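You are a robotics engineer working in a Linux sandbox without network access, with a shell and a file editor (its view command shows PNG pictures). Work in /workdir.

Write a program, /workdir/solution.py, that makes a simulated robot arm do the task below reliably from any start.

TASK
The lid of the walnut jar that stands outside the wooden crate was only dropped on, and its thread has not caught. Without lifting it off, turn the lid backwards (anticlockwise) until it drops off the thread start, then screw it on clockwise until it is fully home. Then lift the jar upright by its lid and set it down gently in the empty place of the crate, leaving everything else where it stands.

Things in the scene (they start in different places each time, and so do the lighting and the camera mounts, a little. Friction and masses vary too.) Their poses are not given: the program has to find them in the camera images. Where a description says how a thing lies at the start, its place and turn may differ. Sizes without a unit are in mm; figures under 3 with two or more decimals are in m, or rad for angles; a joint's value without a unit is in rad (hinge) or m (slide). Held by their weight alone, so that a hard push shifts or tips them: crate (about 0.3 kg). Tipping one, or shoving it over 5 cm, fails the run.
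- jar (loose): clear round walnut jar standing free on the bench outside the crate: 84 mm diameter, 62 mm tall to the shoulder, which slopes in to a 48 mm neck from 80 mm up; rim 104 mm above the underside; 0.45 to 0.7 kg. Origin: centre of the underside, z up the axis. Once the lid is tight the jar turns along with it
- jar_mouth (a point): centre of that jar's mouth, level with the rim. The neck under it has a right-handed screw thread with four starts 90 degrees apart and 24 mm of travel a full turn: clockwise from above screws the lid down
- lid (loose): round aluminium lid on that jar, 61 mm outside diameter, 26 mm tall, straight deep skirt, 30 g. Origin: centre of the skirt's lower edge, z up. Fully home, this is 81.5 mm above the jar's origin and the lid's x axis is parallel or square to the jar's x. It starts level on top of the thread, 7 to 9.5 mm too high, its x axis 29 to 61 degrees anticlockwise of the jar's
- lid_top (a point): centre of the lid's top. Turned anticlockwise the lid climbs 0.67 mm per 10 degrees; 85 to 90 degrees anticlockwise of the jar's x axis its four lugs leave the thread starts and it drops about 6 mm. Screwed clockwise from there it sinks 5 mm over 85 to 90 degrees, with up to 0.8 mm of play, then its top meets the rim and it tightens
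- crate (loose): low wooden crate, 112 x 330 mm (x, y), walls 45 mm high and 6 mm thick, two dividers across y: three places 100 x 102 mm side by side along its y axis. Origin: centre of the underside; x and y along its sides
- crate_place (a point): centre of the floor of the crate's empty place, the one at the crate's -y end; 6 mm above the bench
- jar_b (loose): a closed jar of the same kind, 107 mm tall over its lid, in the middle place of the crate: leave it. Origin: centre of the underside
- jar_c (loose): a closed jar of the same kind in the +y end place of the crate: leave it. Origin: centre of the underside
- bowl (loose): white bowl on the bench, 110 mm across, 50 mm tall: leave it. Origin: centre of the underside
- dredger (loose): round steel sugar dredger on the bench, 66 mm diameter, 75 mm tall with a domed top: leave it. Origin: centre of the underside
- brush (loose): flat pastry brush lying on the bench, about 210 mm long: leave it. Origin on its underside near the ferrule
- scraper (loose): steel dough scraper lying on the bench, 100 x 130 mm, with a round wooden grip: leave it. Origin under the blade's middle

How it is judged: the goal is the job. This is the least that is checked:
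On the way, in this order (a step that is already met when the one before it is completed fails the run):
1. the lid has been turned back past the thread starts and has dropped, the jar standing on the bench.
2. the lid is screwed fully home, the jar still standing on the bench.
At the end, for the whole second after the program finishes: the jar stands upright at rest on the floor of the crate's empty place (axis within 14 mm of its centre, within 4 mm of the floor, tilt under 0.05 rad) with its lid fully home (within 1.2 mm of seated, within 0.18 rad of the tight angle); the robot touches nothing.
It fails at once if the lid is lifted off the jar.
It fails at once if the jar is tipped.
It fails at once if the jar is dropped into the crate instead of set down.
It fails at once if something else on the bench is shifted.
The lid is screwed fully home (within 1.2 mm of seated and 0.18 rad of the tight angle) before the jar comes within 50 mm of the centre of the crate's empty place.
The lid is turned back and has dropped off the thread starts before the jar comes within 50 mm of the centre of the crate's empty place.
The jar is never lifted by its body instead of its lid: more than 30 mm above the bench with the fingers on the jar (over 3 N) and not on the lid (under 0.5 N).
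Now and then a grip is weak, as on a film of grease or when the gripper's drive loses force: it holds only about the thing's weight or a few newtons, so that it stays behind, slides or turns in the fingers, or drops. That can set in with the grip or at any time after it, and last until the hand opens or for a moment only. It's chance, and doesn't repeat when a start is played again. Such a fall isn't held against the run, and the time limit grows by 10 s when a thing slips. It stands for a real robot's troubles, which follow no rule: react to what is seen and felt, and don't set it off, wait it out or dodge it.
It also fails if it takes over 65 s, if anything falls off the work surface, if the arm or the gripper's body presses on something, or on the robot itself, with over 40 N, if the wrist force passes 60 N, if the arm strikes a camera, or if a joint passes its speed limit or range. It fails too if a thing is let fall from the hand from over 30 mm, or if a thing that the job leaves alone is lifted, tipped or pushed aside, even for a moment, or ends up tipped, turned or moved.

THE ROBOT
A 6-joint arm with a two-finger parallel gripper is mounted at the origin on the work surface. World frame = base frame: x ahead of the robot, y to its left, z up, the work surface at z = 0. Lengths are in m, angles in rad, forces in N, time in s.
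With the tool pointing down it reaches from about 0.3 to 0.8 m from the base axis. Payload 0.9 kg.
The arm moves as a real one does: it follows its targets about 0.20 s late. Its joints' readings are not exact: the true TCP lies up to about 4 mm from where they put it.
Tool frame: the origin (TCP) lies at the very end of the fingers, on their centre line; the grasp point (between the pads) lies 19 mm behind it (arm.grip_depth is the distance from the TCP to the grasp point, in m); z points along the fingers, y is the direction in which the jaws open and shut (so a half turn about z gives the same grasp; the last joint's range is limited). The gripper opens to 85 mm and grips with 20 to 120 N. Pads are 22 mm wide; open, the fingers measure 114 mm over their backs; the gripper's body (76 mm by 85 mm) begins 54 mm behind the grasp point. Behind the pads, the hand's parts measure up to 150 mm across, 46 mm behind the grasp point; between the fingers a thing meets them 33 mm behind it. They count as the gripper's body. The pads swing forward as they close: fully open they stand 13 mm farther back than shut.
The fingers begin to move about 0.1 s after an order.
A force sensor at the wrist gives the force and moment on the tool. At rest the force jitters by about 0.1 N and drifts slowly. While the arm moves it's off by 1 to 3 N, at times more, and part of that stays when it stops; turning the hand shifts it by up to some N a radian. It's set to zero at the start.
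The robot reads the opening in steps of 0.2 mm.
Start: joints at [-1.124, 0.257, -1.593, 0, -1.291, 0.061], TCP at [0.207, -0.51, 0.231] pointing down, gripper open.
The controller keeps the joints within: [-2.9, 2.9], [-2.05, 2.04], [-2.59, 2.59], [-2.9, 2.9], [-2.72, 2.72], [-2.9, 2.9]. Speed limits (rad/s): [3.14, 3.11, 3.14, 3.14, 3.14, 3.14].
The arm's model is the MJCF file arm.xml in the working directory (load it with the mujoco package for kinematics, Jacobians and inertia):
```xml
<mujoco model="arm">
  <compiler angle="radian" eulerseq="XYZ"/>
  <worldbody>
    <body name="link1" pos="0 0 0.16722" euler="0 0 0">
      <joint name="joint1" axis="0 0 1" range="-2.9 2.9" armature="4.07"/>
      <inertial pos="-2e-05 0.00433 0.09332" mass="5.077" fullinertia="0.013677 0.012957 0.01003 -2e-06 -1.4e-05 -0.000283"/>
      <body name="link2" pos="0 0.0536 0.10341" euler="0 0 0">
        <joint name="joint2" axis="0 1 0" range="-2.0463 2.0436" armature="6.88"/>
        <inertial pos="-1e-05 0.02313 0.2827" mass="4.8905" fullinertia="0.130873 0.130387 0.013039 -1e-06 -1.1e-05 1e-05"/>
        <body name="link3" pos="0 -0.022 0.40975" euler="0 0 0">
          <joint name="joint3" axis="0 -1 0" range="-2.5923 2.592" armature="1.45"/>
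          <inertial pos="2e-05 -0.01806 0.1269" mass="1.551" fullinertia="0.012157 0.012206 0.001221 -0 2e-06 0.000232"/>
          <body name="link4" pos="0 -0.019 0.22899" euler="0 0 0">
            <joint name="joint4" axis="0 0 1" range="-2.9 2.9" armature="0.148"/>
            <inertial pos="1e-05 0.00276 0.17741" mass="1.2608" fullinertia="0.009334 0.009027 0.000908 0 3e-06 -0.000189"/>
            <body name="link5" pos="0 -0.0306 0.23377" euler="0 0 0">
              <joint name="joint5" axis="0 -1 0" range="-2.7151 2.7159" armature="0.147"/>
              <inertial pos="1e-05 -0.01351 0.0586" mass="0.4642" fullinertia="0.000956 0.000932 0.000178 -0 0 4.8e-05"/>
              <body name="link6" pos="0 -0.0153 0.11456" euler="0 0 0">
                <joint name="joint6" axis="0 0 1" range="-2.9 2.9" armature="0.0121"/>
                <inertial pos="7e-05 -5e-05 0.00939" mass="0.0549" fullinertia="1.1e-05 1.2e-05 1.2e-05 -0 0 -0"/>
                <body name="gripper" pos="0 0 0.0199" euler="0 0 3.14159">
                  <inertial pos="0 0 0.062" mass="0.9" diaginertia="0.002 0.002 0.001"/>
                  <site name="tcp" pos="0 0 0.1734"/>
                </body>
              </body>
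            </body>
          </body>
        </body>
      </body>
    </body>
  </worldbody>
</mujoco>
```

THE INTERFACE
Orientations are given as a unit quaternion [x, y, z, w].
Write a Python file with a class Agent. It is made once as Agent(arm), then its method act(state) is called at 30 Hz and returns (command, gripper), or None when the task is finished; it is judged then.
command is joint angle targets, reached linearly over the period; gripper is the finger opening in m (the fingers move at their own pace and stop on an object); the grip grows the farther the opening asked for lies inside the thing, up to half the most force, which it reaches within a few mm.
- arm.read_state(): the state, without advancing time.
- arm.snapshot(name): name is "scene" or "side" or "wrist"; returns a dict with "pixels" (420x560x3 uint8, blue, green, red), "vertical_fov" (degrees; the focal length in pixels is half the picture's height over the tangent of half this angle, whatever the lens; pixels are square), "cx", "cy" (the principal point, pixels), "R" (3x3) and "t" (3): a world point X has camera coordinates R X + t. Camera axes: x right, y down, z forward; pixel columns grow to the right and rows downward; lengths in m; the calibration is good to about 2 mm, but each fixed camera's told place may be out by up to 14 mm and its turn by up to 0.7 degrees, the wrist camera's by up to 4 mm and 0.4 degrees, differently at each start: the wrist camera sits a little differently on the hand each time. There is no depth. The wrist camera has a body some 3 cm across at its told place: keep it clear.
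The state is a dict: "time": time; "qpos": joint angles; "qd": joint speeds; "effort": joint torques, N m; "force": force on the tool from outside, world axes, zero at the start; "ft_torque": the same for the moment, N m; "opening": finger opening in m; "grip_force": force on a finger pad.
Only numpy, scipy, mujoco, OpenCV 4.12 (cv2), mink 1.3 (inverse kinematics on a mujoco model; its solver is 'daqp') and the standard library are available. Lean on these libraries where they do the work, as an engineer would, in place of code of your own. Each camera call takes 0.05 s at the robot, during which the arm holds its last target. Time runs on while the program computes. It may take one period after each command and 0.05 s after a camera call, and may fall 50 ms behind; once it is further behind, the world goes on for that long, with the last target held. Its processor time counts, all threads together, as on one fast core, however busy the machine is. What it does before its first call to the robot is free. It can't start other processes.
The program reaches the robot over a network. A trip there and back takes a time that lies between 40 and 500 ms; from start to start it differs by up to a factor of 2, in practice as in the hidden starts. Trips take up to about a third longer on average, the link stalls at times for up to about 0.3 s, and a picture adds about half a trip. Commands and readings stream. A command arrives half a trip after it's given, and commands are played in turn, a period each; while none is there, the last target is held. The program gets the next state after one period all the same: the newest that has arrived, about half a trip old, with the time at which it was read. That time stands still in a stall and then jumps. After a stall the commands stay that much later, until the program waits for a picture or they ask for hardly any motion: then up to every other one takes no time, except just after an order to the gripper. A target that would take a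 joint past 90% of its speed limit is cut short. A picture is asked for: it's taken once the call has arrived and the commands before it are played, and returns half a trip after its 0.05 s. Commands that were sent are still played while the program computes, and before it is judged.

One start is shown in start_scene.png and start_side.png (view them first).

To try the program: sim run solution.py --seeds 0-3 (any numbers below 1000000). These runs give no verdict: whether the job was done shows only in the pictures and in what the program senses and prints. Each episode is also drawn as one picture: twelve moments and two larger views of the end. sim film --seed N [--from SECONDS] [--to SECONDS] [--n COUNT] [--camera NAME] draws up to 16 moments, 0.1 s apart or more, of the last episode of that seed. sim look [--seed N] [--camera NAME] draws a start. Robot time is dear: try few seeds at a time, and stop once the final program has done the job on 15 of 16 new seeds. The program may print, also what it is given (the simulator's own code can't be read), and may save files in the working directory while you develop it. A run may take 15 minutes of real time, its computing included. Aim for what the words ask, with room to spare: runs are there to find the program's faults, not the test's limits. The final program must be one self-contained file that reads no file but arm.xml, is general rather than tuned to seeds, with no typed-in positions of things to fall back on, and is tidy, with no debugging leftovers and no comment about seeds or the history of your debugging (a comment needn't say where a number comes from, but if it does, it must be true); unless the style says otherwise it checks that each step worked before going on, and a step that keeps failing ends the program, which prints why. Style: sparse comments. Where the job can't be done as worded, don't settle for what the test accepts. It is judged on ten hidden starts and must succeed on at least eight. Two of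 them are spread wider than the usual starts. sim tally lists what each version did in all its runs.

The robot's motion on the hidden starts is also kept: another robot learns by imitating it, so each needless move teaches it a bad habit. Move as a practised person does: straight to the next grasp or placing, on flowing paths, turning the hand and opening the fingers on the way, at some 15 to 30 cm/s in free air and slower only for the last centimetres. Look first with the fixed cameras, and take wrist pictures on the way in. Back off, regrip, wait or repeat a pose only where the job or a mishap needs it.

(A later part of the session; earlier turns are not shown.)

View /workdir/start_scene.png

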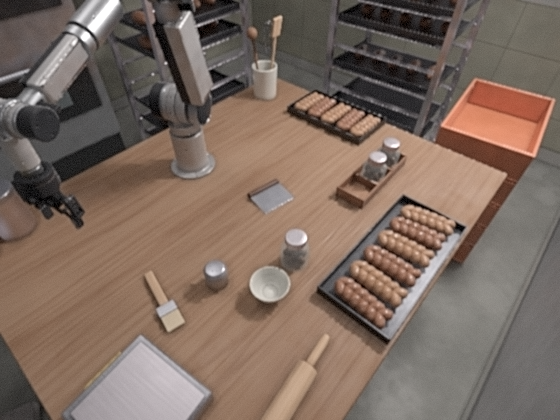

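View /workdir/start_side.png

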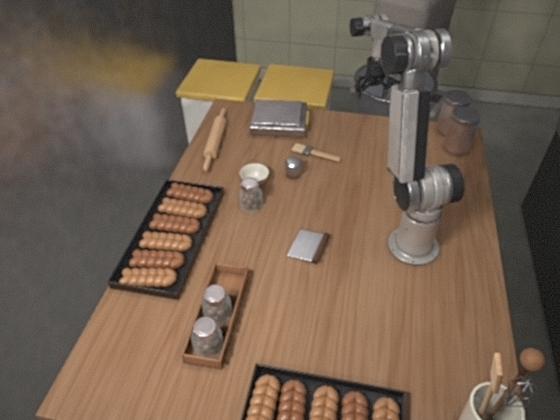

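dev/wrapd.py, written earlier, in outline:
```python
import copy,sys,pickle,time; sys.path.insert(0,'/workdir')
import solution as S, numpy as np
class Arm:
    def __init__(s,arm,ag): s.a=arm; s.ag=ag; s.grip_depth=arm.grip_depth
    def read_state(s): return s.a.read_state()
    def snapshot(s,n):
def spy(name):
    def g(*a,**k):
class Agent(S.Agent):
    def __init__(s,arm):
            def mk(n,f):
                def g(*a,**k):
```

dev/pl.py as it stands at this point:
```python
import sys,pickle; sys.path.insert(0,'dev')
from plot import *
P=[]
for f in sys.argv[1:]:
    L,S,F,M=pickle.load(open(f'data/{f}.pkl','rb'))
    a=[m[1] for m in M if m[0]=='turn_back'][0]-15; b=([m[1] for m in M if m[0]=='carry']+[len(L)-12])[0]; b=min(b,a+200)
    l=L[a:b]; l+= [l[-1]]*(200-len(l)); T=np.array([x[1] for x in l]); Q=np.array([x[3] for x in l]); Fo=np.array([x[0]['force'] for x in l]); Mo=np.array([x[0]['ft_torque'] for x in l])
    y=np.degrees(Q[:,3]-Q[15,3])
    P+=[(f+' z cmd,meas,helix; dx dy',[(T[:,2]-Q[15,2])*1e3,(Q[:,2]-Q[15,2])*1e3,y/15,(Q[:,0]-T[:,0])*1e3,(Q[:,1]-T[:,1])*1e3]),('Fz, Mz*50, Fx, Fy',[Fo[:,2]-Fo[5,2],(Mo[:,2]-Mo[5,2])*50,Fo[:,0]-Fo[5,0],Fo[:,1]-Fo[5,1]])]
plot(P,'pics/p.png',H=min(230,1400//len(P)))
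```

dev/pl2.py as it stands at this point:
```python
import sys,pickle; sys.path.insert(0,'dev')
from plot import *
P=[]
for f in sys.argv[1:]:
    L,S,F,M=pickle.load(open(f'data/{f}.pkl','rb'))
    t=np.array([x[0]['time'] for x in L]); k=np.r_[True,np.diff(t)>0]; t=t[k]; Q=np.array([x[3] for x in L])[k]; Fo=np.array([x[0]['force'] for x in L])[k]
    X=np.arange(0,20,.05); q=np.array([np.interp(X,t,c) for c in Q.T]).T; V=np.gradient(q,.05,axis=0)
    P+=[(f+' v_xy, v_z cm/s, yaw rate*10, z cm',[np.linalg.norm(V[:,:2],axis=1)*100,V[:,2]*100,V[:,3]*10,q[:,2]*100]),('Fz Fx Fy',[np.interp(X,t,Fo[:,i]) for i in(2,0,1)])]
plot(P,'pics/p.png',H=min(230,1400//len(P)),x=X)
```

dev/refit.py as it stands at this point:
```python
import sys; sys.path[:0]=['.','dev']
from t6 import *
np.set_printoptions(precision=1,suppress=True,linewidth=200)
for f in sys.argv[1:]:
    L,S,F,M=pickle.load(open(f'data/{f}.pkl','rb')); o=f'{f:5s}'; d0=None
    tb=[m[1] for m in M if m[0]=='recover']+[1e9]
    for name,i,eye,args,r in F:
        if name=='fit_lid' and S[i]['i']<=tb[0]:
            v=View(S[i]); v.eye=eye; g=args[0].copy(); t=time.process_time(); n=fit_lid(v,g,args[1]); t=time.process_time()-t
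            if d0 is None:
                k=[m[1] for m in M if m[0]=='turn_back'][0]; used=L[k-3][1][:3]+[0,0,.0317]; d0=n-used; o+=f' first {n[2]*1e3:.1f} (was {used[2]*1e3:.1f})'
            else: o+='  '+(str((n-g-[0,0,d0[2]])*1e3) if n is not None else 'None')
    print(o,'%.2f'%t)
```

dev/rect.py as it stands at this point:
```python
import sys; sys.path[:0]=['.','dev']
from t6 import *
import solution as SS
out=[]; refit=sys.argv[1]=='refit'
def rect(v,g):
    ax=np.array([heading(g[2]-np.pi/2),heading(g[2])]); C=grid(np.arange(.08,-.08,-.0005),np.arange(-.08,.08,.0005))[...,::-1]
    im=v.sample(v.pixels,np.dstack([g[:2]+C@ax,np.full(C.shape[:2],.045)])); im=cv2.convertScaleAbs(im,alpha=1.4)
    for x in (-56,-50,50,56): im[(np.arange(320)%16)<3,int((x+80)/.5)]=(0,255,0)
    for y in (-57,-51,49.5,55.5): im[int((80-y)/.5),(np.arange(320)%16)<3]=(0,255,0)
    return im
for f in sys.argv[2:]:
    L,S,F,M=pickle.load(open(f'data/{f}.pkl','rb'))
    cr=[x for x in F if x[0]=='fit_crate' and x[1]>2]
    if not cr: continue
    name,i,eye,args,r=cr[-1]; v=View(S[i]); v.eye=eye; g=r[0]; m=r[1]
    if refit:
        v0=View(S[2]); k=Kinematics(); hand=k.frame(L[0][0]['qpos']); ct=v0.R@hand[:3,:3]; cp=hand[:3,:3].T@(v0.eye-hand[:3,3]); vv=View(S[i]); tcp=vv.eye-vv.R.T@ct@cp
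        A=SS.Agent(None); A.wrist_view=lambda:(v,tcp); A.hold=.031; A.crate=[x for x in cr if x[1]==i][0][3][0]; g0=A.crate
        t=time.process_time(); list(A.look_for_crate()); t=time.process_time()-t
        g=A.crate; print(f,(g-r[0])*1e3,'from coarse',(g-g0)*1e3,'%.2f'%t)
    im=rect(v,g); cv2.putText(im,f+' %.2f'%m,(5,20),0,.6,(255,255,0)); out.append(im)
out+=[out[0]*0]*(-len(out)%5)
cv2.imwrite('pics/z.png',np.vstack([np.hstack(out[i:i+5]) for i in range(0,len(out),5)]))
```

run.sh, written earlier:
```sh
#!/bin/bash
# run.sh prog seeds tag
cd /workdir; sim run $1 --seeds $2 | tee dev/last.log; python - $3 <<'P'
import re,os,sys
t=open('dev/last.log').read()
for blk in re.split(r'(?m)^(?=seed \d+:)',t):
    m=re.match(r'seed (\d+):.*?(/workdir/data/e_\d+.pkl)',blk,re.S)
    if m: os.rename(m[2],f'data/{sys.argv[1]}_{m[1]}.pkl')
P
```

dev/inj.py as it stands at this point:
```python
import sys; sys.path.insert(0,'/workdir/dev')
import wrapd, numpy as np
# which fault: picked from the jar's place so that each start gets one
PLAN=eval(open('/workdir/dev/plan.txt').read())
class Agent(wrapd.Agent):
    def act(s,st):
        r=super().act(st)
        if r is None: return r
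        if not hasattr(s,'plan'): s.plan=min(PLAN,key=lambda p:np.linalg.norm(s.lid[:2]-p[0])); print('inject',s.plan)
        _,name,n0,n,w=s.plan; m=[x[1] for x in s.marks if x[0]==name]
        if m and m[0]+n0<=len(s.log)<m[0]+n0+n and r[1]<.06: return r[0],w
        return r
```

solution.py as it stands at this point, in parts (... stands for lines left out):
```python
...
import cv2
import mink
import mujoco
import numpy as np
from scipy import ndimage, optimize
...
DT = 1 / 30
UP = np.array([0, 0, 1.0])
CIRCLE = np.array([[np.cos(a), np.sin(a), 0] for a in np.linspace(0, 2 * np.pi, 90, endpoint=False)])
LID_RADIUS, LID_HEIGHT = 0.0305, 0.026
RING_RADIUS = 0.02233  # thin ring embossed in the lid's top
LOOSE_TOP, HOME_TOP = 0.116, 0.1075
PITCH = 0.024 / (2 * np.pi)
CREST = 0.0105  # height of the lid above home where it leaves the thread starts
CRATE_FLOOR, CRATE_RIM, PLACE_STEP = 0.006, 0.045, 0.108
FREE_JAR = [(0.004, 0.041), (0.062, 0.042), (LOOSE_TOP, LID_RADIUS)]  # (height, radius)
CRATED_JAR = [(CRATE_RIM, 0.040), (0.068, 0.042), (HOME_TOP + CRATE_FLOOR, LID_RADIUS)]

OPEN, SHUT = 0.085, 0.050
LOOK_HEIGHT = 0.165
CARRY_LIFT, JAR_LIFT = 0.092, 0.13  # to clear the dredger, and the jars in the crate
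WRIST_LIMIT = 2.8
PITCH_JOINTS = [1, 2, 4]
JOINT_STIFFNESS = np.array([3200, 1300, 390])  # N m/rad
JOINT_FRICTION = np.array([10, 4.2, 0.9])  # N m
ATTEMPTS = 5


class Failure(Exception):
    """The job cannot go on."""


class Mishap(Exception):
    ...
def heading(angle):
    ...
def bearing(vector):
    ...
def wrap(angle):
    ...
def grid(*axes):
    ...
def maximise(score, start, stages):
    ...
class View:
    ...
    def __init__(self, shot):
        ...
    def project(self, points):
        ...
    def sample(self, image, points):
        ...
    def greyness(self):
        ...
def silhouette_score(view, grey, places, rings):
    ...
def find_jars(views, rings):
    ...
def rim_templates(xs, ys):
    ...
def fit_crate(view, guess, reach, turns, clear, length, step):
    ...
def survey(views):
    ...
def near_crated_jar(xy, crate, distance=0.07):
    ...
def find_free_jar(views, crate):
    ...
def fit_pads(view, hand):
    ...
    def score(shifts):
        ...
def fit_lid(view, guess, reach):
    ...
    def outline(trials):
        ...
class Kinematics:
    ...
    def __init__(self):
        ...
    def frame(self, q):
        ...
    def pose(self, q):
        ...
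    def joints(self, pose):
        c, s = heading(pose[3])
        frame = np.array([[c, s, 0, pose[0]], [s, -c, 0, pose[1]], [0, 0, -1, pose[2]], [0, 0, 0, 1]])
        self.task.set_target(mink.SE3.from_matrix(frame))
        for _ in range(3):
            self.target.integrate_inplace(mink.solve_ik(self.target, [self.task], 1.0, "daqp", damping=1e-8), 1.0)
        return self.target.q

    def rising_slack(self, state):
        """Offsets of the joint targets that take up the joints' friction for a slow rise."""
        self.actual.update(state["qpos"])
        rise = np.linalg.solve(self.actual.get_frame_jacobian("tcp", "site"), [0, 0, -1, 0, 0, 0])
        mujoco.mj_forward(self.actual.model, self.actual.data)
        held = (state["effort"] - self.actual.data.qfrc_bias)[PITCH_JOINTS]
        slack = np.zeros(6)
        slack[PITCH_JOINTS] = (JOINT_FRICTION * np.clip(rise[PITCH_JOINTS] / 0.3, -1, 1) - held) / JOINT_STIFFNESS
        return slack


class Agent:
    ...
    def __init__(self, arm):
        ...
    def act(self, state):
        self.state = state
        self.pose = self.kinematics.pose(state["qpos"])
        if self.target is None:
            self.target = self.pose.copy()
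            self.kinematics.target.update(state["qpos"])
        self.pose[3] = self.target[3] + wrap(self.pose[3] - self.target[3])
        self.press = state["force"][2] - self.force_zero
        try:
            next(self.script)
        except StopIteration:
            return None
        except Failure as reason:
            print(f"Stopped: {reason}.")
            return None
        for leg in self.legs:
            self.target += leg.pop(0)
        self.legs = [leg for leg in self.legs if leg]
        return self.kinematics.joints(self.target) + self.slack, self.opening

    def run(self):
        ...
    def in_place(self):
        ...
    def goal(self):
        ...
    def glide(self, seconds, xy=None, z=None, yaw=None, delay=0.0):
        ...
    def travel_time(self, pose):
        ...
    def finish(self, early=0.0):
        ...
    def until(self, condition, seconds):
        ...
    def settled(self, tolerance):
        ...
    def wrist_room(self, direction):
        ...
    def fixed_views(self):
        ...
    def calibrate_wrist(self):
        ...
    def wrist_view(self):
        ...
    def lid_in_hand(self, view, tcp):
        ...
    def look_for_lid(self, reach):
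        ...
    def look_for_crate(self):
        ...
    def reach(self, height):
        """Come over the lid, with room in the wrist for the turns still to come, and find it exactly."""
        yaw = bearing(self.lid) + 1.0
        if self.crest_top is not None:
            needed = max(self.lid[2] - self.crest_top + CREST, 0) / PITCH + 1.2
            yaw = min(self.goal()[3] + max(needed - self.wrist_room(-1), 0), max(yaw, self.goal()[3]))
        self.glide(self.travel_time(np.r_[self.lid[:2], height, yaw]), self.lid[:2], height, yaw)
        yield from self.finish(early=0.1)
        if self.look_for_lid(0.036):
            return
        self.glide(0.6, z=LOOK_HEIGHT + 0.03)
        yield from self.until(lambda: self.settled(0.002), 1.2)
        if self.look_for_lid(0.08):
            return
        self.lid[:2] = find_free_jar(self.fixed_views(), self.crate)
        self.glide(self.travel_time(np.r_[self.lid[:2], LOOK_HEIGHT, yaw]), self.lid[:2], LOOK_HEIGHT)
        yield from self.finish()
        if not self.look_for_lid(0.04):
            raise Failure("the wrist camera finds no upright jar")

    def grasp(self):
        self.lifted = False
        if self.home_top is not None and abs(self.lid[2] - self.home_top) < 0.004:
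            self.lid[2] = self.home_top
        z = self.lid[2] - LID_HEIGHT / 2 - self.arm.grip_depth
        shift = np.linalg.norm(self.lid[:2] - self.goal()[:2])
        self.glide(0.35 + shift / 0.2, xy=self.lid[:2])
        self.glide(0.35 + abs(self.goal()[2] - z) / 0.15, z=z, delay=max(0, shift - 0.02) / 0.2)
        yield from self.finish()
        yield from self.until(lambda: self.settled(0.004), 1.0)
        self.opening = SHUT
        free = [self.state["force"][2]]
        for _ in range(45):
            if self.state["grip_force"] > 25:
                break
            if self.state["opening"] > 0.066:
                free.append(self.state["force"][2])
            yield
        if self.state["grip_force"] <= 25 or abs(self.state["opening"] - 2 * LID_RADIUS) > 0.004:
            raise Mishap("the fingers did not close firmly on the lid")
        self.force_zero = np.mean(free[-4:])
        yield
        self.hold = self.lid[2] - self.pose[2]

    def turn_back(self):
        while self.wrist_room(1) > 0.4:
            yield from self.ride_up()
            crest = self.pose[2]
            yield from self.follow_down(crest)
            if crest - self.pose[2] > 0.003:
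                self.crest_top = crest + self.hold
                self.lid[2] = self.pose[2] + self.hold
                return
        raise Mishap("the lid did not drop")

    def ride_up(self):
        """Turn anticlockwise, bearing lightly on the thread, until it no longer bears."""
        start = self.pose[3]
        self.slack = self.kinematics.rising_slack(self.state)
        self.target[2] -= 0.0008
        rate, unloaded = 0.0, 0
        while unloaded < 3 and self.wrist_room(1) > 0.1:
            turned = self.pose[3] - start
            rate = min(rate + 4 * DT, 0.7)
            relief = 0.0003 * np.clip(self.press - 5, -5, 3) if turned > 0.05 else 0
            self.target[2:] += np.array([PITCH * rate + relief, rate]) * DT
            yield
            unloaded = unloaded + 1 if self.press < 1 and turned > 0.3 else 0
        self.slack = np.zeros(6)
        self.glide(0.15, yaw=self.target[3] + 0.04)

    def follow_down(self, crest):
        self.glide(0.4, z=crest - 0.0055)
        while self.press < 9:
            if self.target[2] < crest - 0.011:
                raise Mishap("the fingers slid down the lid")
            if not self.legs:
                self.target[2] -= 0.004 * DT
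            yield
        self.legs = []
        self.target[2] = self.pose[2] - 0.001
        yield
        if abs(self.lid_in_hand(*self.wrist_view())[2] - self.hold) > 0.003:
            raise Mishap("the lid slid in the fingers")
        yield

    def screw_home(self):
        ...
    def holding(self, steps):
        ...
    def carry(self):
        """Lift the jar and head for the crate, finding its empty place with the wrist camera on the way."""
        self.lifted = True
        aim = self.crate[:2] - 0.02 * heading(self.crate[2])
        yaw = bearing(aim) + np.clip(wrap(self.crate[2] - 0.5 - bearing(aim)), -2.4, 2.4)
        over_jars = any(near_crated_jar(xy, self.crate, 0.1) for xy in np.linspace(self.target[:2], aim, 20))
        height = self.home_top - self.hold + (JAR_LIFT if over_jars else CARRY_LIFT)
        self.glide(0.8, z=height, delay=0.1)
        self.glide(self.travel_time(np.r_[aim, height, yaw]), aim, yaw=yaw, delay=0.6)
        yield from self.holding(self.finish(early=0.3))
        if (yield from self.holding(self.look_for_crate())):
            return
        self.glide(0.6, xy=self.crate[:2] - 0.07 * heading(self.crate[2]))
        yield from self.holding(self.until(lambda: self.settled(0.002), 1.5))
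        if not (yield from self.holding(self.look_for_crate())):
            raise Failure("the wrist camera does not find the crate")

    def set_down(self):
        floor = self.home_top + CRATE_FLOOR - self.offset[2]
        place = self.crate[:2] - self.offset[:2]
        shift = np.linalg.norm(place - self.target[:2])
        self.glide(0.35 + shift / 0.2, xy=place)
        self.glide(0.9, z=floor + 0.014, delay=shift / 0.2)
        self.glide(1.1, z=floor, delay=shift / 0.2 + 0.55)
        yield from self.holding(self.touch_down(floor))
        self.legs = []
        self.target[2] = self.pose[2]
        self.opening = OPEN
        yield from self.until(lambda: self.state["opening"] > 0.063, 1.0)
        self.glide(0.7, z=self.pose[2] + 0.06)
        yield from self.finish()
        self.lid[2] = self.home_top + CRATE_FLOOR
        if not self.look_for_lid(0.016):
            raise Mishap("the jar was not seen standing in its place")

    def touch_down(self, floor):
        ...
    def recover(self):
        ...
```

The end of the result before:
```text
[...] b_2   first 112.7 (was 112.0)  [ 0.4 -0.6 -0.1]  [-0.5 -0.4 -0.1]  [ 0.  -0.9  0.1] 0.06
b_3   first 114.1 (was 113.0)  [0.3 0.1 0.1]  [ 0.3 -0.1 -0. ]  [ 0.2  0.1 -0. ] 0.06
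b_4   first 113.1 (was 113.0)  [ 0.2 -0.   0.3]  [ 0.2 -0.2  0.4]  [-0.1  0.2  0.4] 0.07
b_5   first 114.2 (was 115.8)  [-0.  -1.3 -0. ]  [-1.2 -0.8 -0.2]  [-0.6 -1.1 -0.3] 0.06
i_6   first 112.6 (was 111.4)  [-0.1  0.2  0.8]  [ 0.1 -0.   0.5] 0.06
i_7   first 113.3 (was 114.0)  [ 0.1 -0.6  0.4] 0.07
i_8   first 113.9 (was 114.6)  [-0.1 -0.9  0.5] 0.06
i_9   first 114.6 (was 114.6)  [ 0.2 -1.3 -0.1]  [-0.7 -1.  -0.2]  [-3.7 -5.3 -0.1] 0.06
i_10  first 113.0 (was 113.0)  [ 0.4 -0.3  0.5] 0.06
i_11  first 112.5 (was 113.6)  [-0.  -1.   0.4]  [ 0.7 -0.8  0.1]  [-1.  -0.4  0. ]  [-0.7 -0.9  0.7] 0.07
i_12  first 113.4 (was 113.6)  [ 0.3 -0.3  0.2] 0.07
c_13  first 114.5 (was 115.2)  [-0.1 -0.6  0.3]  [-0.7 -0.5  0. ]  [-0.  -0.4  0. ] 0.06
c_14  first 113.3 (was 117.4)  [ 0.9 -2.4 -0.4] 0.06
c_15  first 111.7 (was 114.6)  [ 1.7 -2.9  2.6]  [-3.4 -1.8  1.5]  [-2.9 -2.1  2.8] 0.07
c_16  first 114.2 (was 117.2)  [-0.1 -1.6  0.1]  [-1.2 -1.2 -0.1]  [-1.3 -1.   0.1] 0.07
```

```bash
cd /workdir; python - <<'E'
s=open('solution.py').read()
def rep(a,b):
    global s
    assert s.count(a)==1,a
    s=s.replace(a,b)
a=s.index("    def rising_slack"); b=s.index("class Agent")
s=s[:a]+'''    def rising_slack(self):
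        """Offsets of the joint targets that carry the joints through their friction from sinking to rising."""
        rise = np.linalg.solve(self.target.get_frame_jacobian("tcp", "site"), [0, 0, -1, 0, 0, 0])
        return LOST_MOTION * np.clip(rise / 0.3, -1, 1)


'''+s[b:]
rep("PITCH_JOINTS = [1, 2, 4]\nJOINT_STIFFNESS = np.array([3200, 1300, 390])  # N m/rad\nJOINT_FRICTION = np.array([10, 4.2, 0.9])  # N m\n",
"LOST_MOTION = np.array([0, 0.0062, 0.0064, 0, 0.0046, 0])  # target travel before a joint reverses\nSLACK_FADE = np.exp(-DT / 0.2)  # near rest, the servos' integrators take an offset over at this rate\n")
rep("""        return self.kinematics.joints(self.target) + self.slack, self.opening
""","""        command = self.kinematics.joints(self.target) + self.slack
        self.slack = self.slack * SLACK_FADE
        return command, self.opening
""")
rep("""        self.opening = SHUT
""","""        self.opening = SHUT
        if self.crest_top is None:
            self.slack = self.kinematics.rising_slack()
            self.target[2] += 0.001
""")
a=s.index("    def turn_back"); b=s.index("    def follow_down")
s=s[:a]+'''    def turn_back(self):
        while self.wrist_room(1) > 0.4:
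            crest = yield from self.ride_up()
            yield from self.follow_down(crest)
            if crest - self.pose[2] > 0.003:
                self.crest_top = crest + self.hold
                self.lid[2] = self.pose[2] + self.hold
                return
            self.slack = self.kinematics.rising_slack()
            self.target[2] = self.pose[2]
            yield from self.until(lambda: self.press < 5, 0.6)
        raise Mishap("the lid did not drop")

    def ride_up(self):
        """Turn anticlockwise, bearing lightly on the thread, until it no longer bears; return that height."""
        start = borne = self.pose
        goal = self.target[2] - 0.001
        rate, unloaded = 0.0, 0
        while unloaded < 3 and self.wrist_room(1) > 0.1:
            turned = self.pose[3] - start[3]
            rate = min(rate + 4 * DT, 0.7)
            goal += (PITCH * rate + 0.0003 * np.clip(self.press - 5, -5, 8) * (turned > 0.05)) * DT
            self.target[2] = max(self.target[2], goal)
            self.target[3] += rate * DT
            yield
            if self.press > 1.2:
                borne, unloaded = self.pose, 0
            elif turned > 0.3:
                unloaded += 1
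        return min(self.pose[2], borne[2] + PITCH * (self.pose[3] - borne[3]))

'''+s[b:]
rep("""        self.glide(0.4, z=crest - 0.0055)
""","""        self.glide(0.1, yaw=self.target[3] + 0.025)
        self.glide(0.4, z=crest - 0.0055)
        self.slack = -self.kinematics.rising_slack()
""")
rep("""        self.glide(self.travel_time(np.r_[self.lid[:2], height, yaw]), self.lid[:2], height, yaw)
        yield from self.finish(early=0.1)
""","""        seconds = self.travel_time(np.r_[self.lid[:2], height, yaw])
        self.glide(seconds, xy=self.lid[:2], yaw=yaw)
        self.glide(seconds + 0.3, z=height)
        yield from self.finish()
""")
rep("LOOK_HEIGHT = 0.165","LOOK_HEIGHT = 0.16")
rep("aim = self.crate[:2] - 0.02 *","aim = self.crate[:2] - 0.05 *")
rep("self.finish(early=0.3))","self.finish())")
rep("""        self.glide(0.35 + shift / 0.2, xy=place)
        self.glide(0.9, z=floor + 0.014, delay=shift / 0.2)
        self.glide(1.1, z=floor, delay=shift / 0.2 + 0.55)
""","""        self.glide(0.35 + shift / 0.2, xy=place)
        self.glide(0.9, z=floor + 0.014, delay=shift / 0.2)
        self.glide(1.1, z=floor, delay=shift / 0.2 + 0.55)
""")
open('solution.py','w').write(s)
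E
cat > dev/stall.py <<'E'
import sys,time; sys.path.insert(0,'/workdir/dev')
import wrapd, numpy as np
class Agent(wrapd.Agent):
    def act(s,st):
        r=super().act(st)
        m=[x[1] for x in s.marks if x[0]=='turn_back']
        if m and len(s.log)==m[0]+30 and s.lid[0]>.5:
            print('stall'); t=time.process_time()
            while time.process_time()-t<.42: pass
        return r
E
dev/run.sh dev/stall.py 14-17 d;  python dev/pl.py d_14 d_15 d_16 d_17; cp pics/p.png pics/p2.png; python dev/pl2.py d_14 d_15 d_17; python dev/refit.py d_14 d_15 d_16 d_17;  python dev/rect.py no d_14 d_15 d_16 d_17
```

View /workdir/pics/p2.png

View /workdir/pics/p.png

View /workdir/pics/z.png

```text
seed 14: ran (17.92 s, 0.41 s of it while the program computed)
  peaks (forces smoothed over 0.04 s; joint_speed as a share of its limit): {'wrist_N': 25.43, 'joint_speed': 0.28}
  printed:
    Done: the lid is home, 10.2 mm below where it dropped off the thread, and the jar stands 0.3 mm from the centre of its place.
    reach@0/0.0 grasp@70/3.1 turn_back@115/4.9 screw_home@189/7.5 carry@270/10.2 set_down@350/13.1
    {'crest_top': np.float64(0.1159), 'home_top': np.float64(0.1057), 'hold': np.float64(0.0303), 'offset': array([0.    , 0.    , 0.0303]), 'crate': array([0.5544, 0.2127, 1.7805])}
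    /workdir/data/e_220038776424.pkl
seed 15: ran (18.78 s, 0.64 s of it while the program computed)
  peaks (forces smoothed over 0.04 s; joint_speed as a share of its limit): {'wrist_N': 16.05, 'joint_speed': 0.28}
  printed:
    stall
    Done: the lid is home, 10.1 mm below where it dropped off the thread, and the jar stands 1.0 mm from the centre of its place.
    reach@0/0.0 grasp@82/3.6 turn_back@128/5.4 screw_home@210/8.6 carry@302/11.7 set_down@362/14.1
    {'crest_top': np.float64(0.1154), 'home_top': np.float64(0.1053), 'hold': np.float64(0.0301), 'offset': array([0.    , 0.    , 0.0301]), 'crate': array([0.5081, 0.1005, 1.2929])}
    /workdir/data/e_220038539688.pkl
seed 16: ran (20.16 s, 0.61 s of it while the program computed)
  peaks (forces smoothed over 0.04 s; joint_speed as a share of its limit): {'wrist_N': 17.09, 'joint_speed': 0.28}
  printed:
    stall
    Done: the lid is home, 10.0 mm below where it dropped off the thread, and the jar stands 1.7 mm from the centre of its place.
    reach@0/0.0 grasp@74/3.3 turn_back@120/5.0 screw_home@219/9.1 carry@313/12.2 set_down@397/15.3
    {'crest_top': np.float64(0.1142), 'home_top': np.float64(0.1043), 'hold': np.float64(0.0302), 'offset': array([0.    , 0.    , 0.0302]), 'crate': array([0.5627, 0.2415, 1.4687])}
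    /workdir/data/e_220052874673.pkl
seed 17: ran (18.67 s, 0.45 s of it while the program computed)
  peaks (forces smoothed over 0.04 s; joint_speed as a share of its limit): {'wrist_N': 19.73, 'joint_speed': 0.3}
  printed:
    Done: the lid is home, 10.3 mm below where it dropped off the thread, and the jar stands 0.2 mm from the centre of its place.
    reach@0/0.0 grasp@54/2.7 turn_back@102/4.6 screw_home@178/7.4 carry@272/10.5 set_down@362/13.8
    {'crest_top': np.float64(0.1157), 'home_top': np.float64(0.1054), 'hold': np.float64(0.0303), 'offset': array([0.    , 0.    , 0.0303]), 'crate': array([0.5402, 0.1853, 1.4834])}
    /workdir/data/e_220043261378.pkl
seed 14 drawn, picture: /workdir/pics/film_44_14.png
seed 15 drawn, picture: /workdir/pics/film_44_15.png
seed 16 drawn, picture: /workdir/pics/film_44_16.png
seed 17 drawn, picture: /workdir/pics/film_44_17.png
4 run
d_14  first 113.1 (was 114.1)  [ 0.3 -0.3  1.2]  [ 0.  -0.6  0.9]  [-0.3 -0.1  0.8] 0.07
d_15  first 112.9 (was 113.9)  [0.1 0.2 1.6]  [0.3 0.  1.7]  [-0.1  0.7  2.9] 0.07
d_16  first 114.5 (was 115.5)  [0.3 0.7 2.8]  [-0.2  0.9  2.8]  [0.3 0.4 2.4]  [0.7 0.7 2.7] 0.07
d_17  first 113.2 (was 114.2)  [ 0.  -0.3  1.6]  [-0.3 -0.4  1.3]  [ 0.  -0.2  1.2] 0.07
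```

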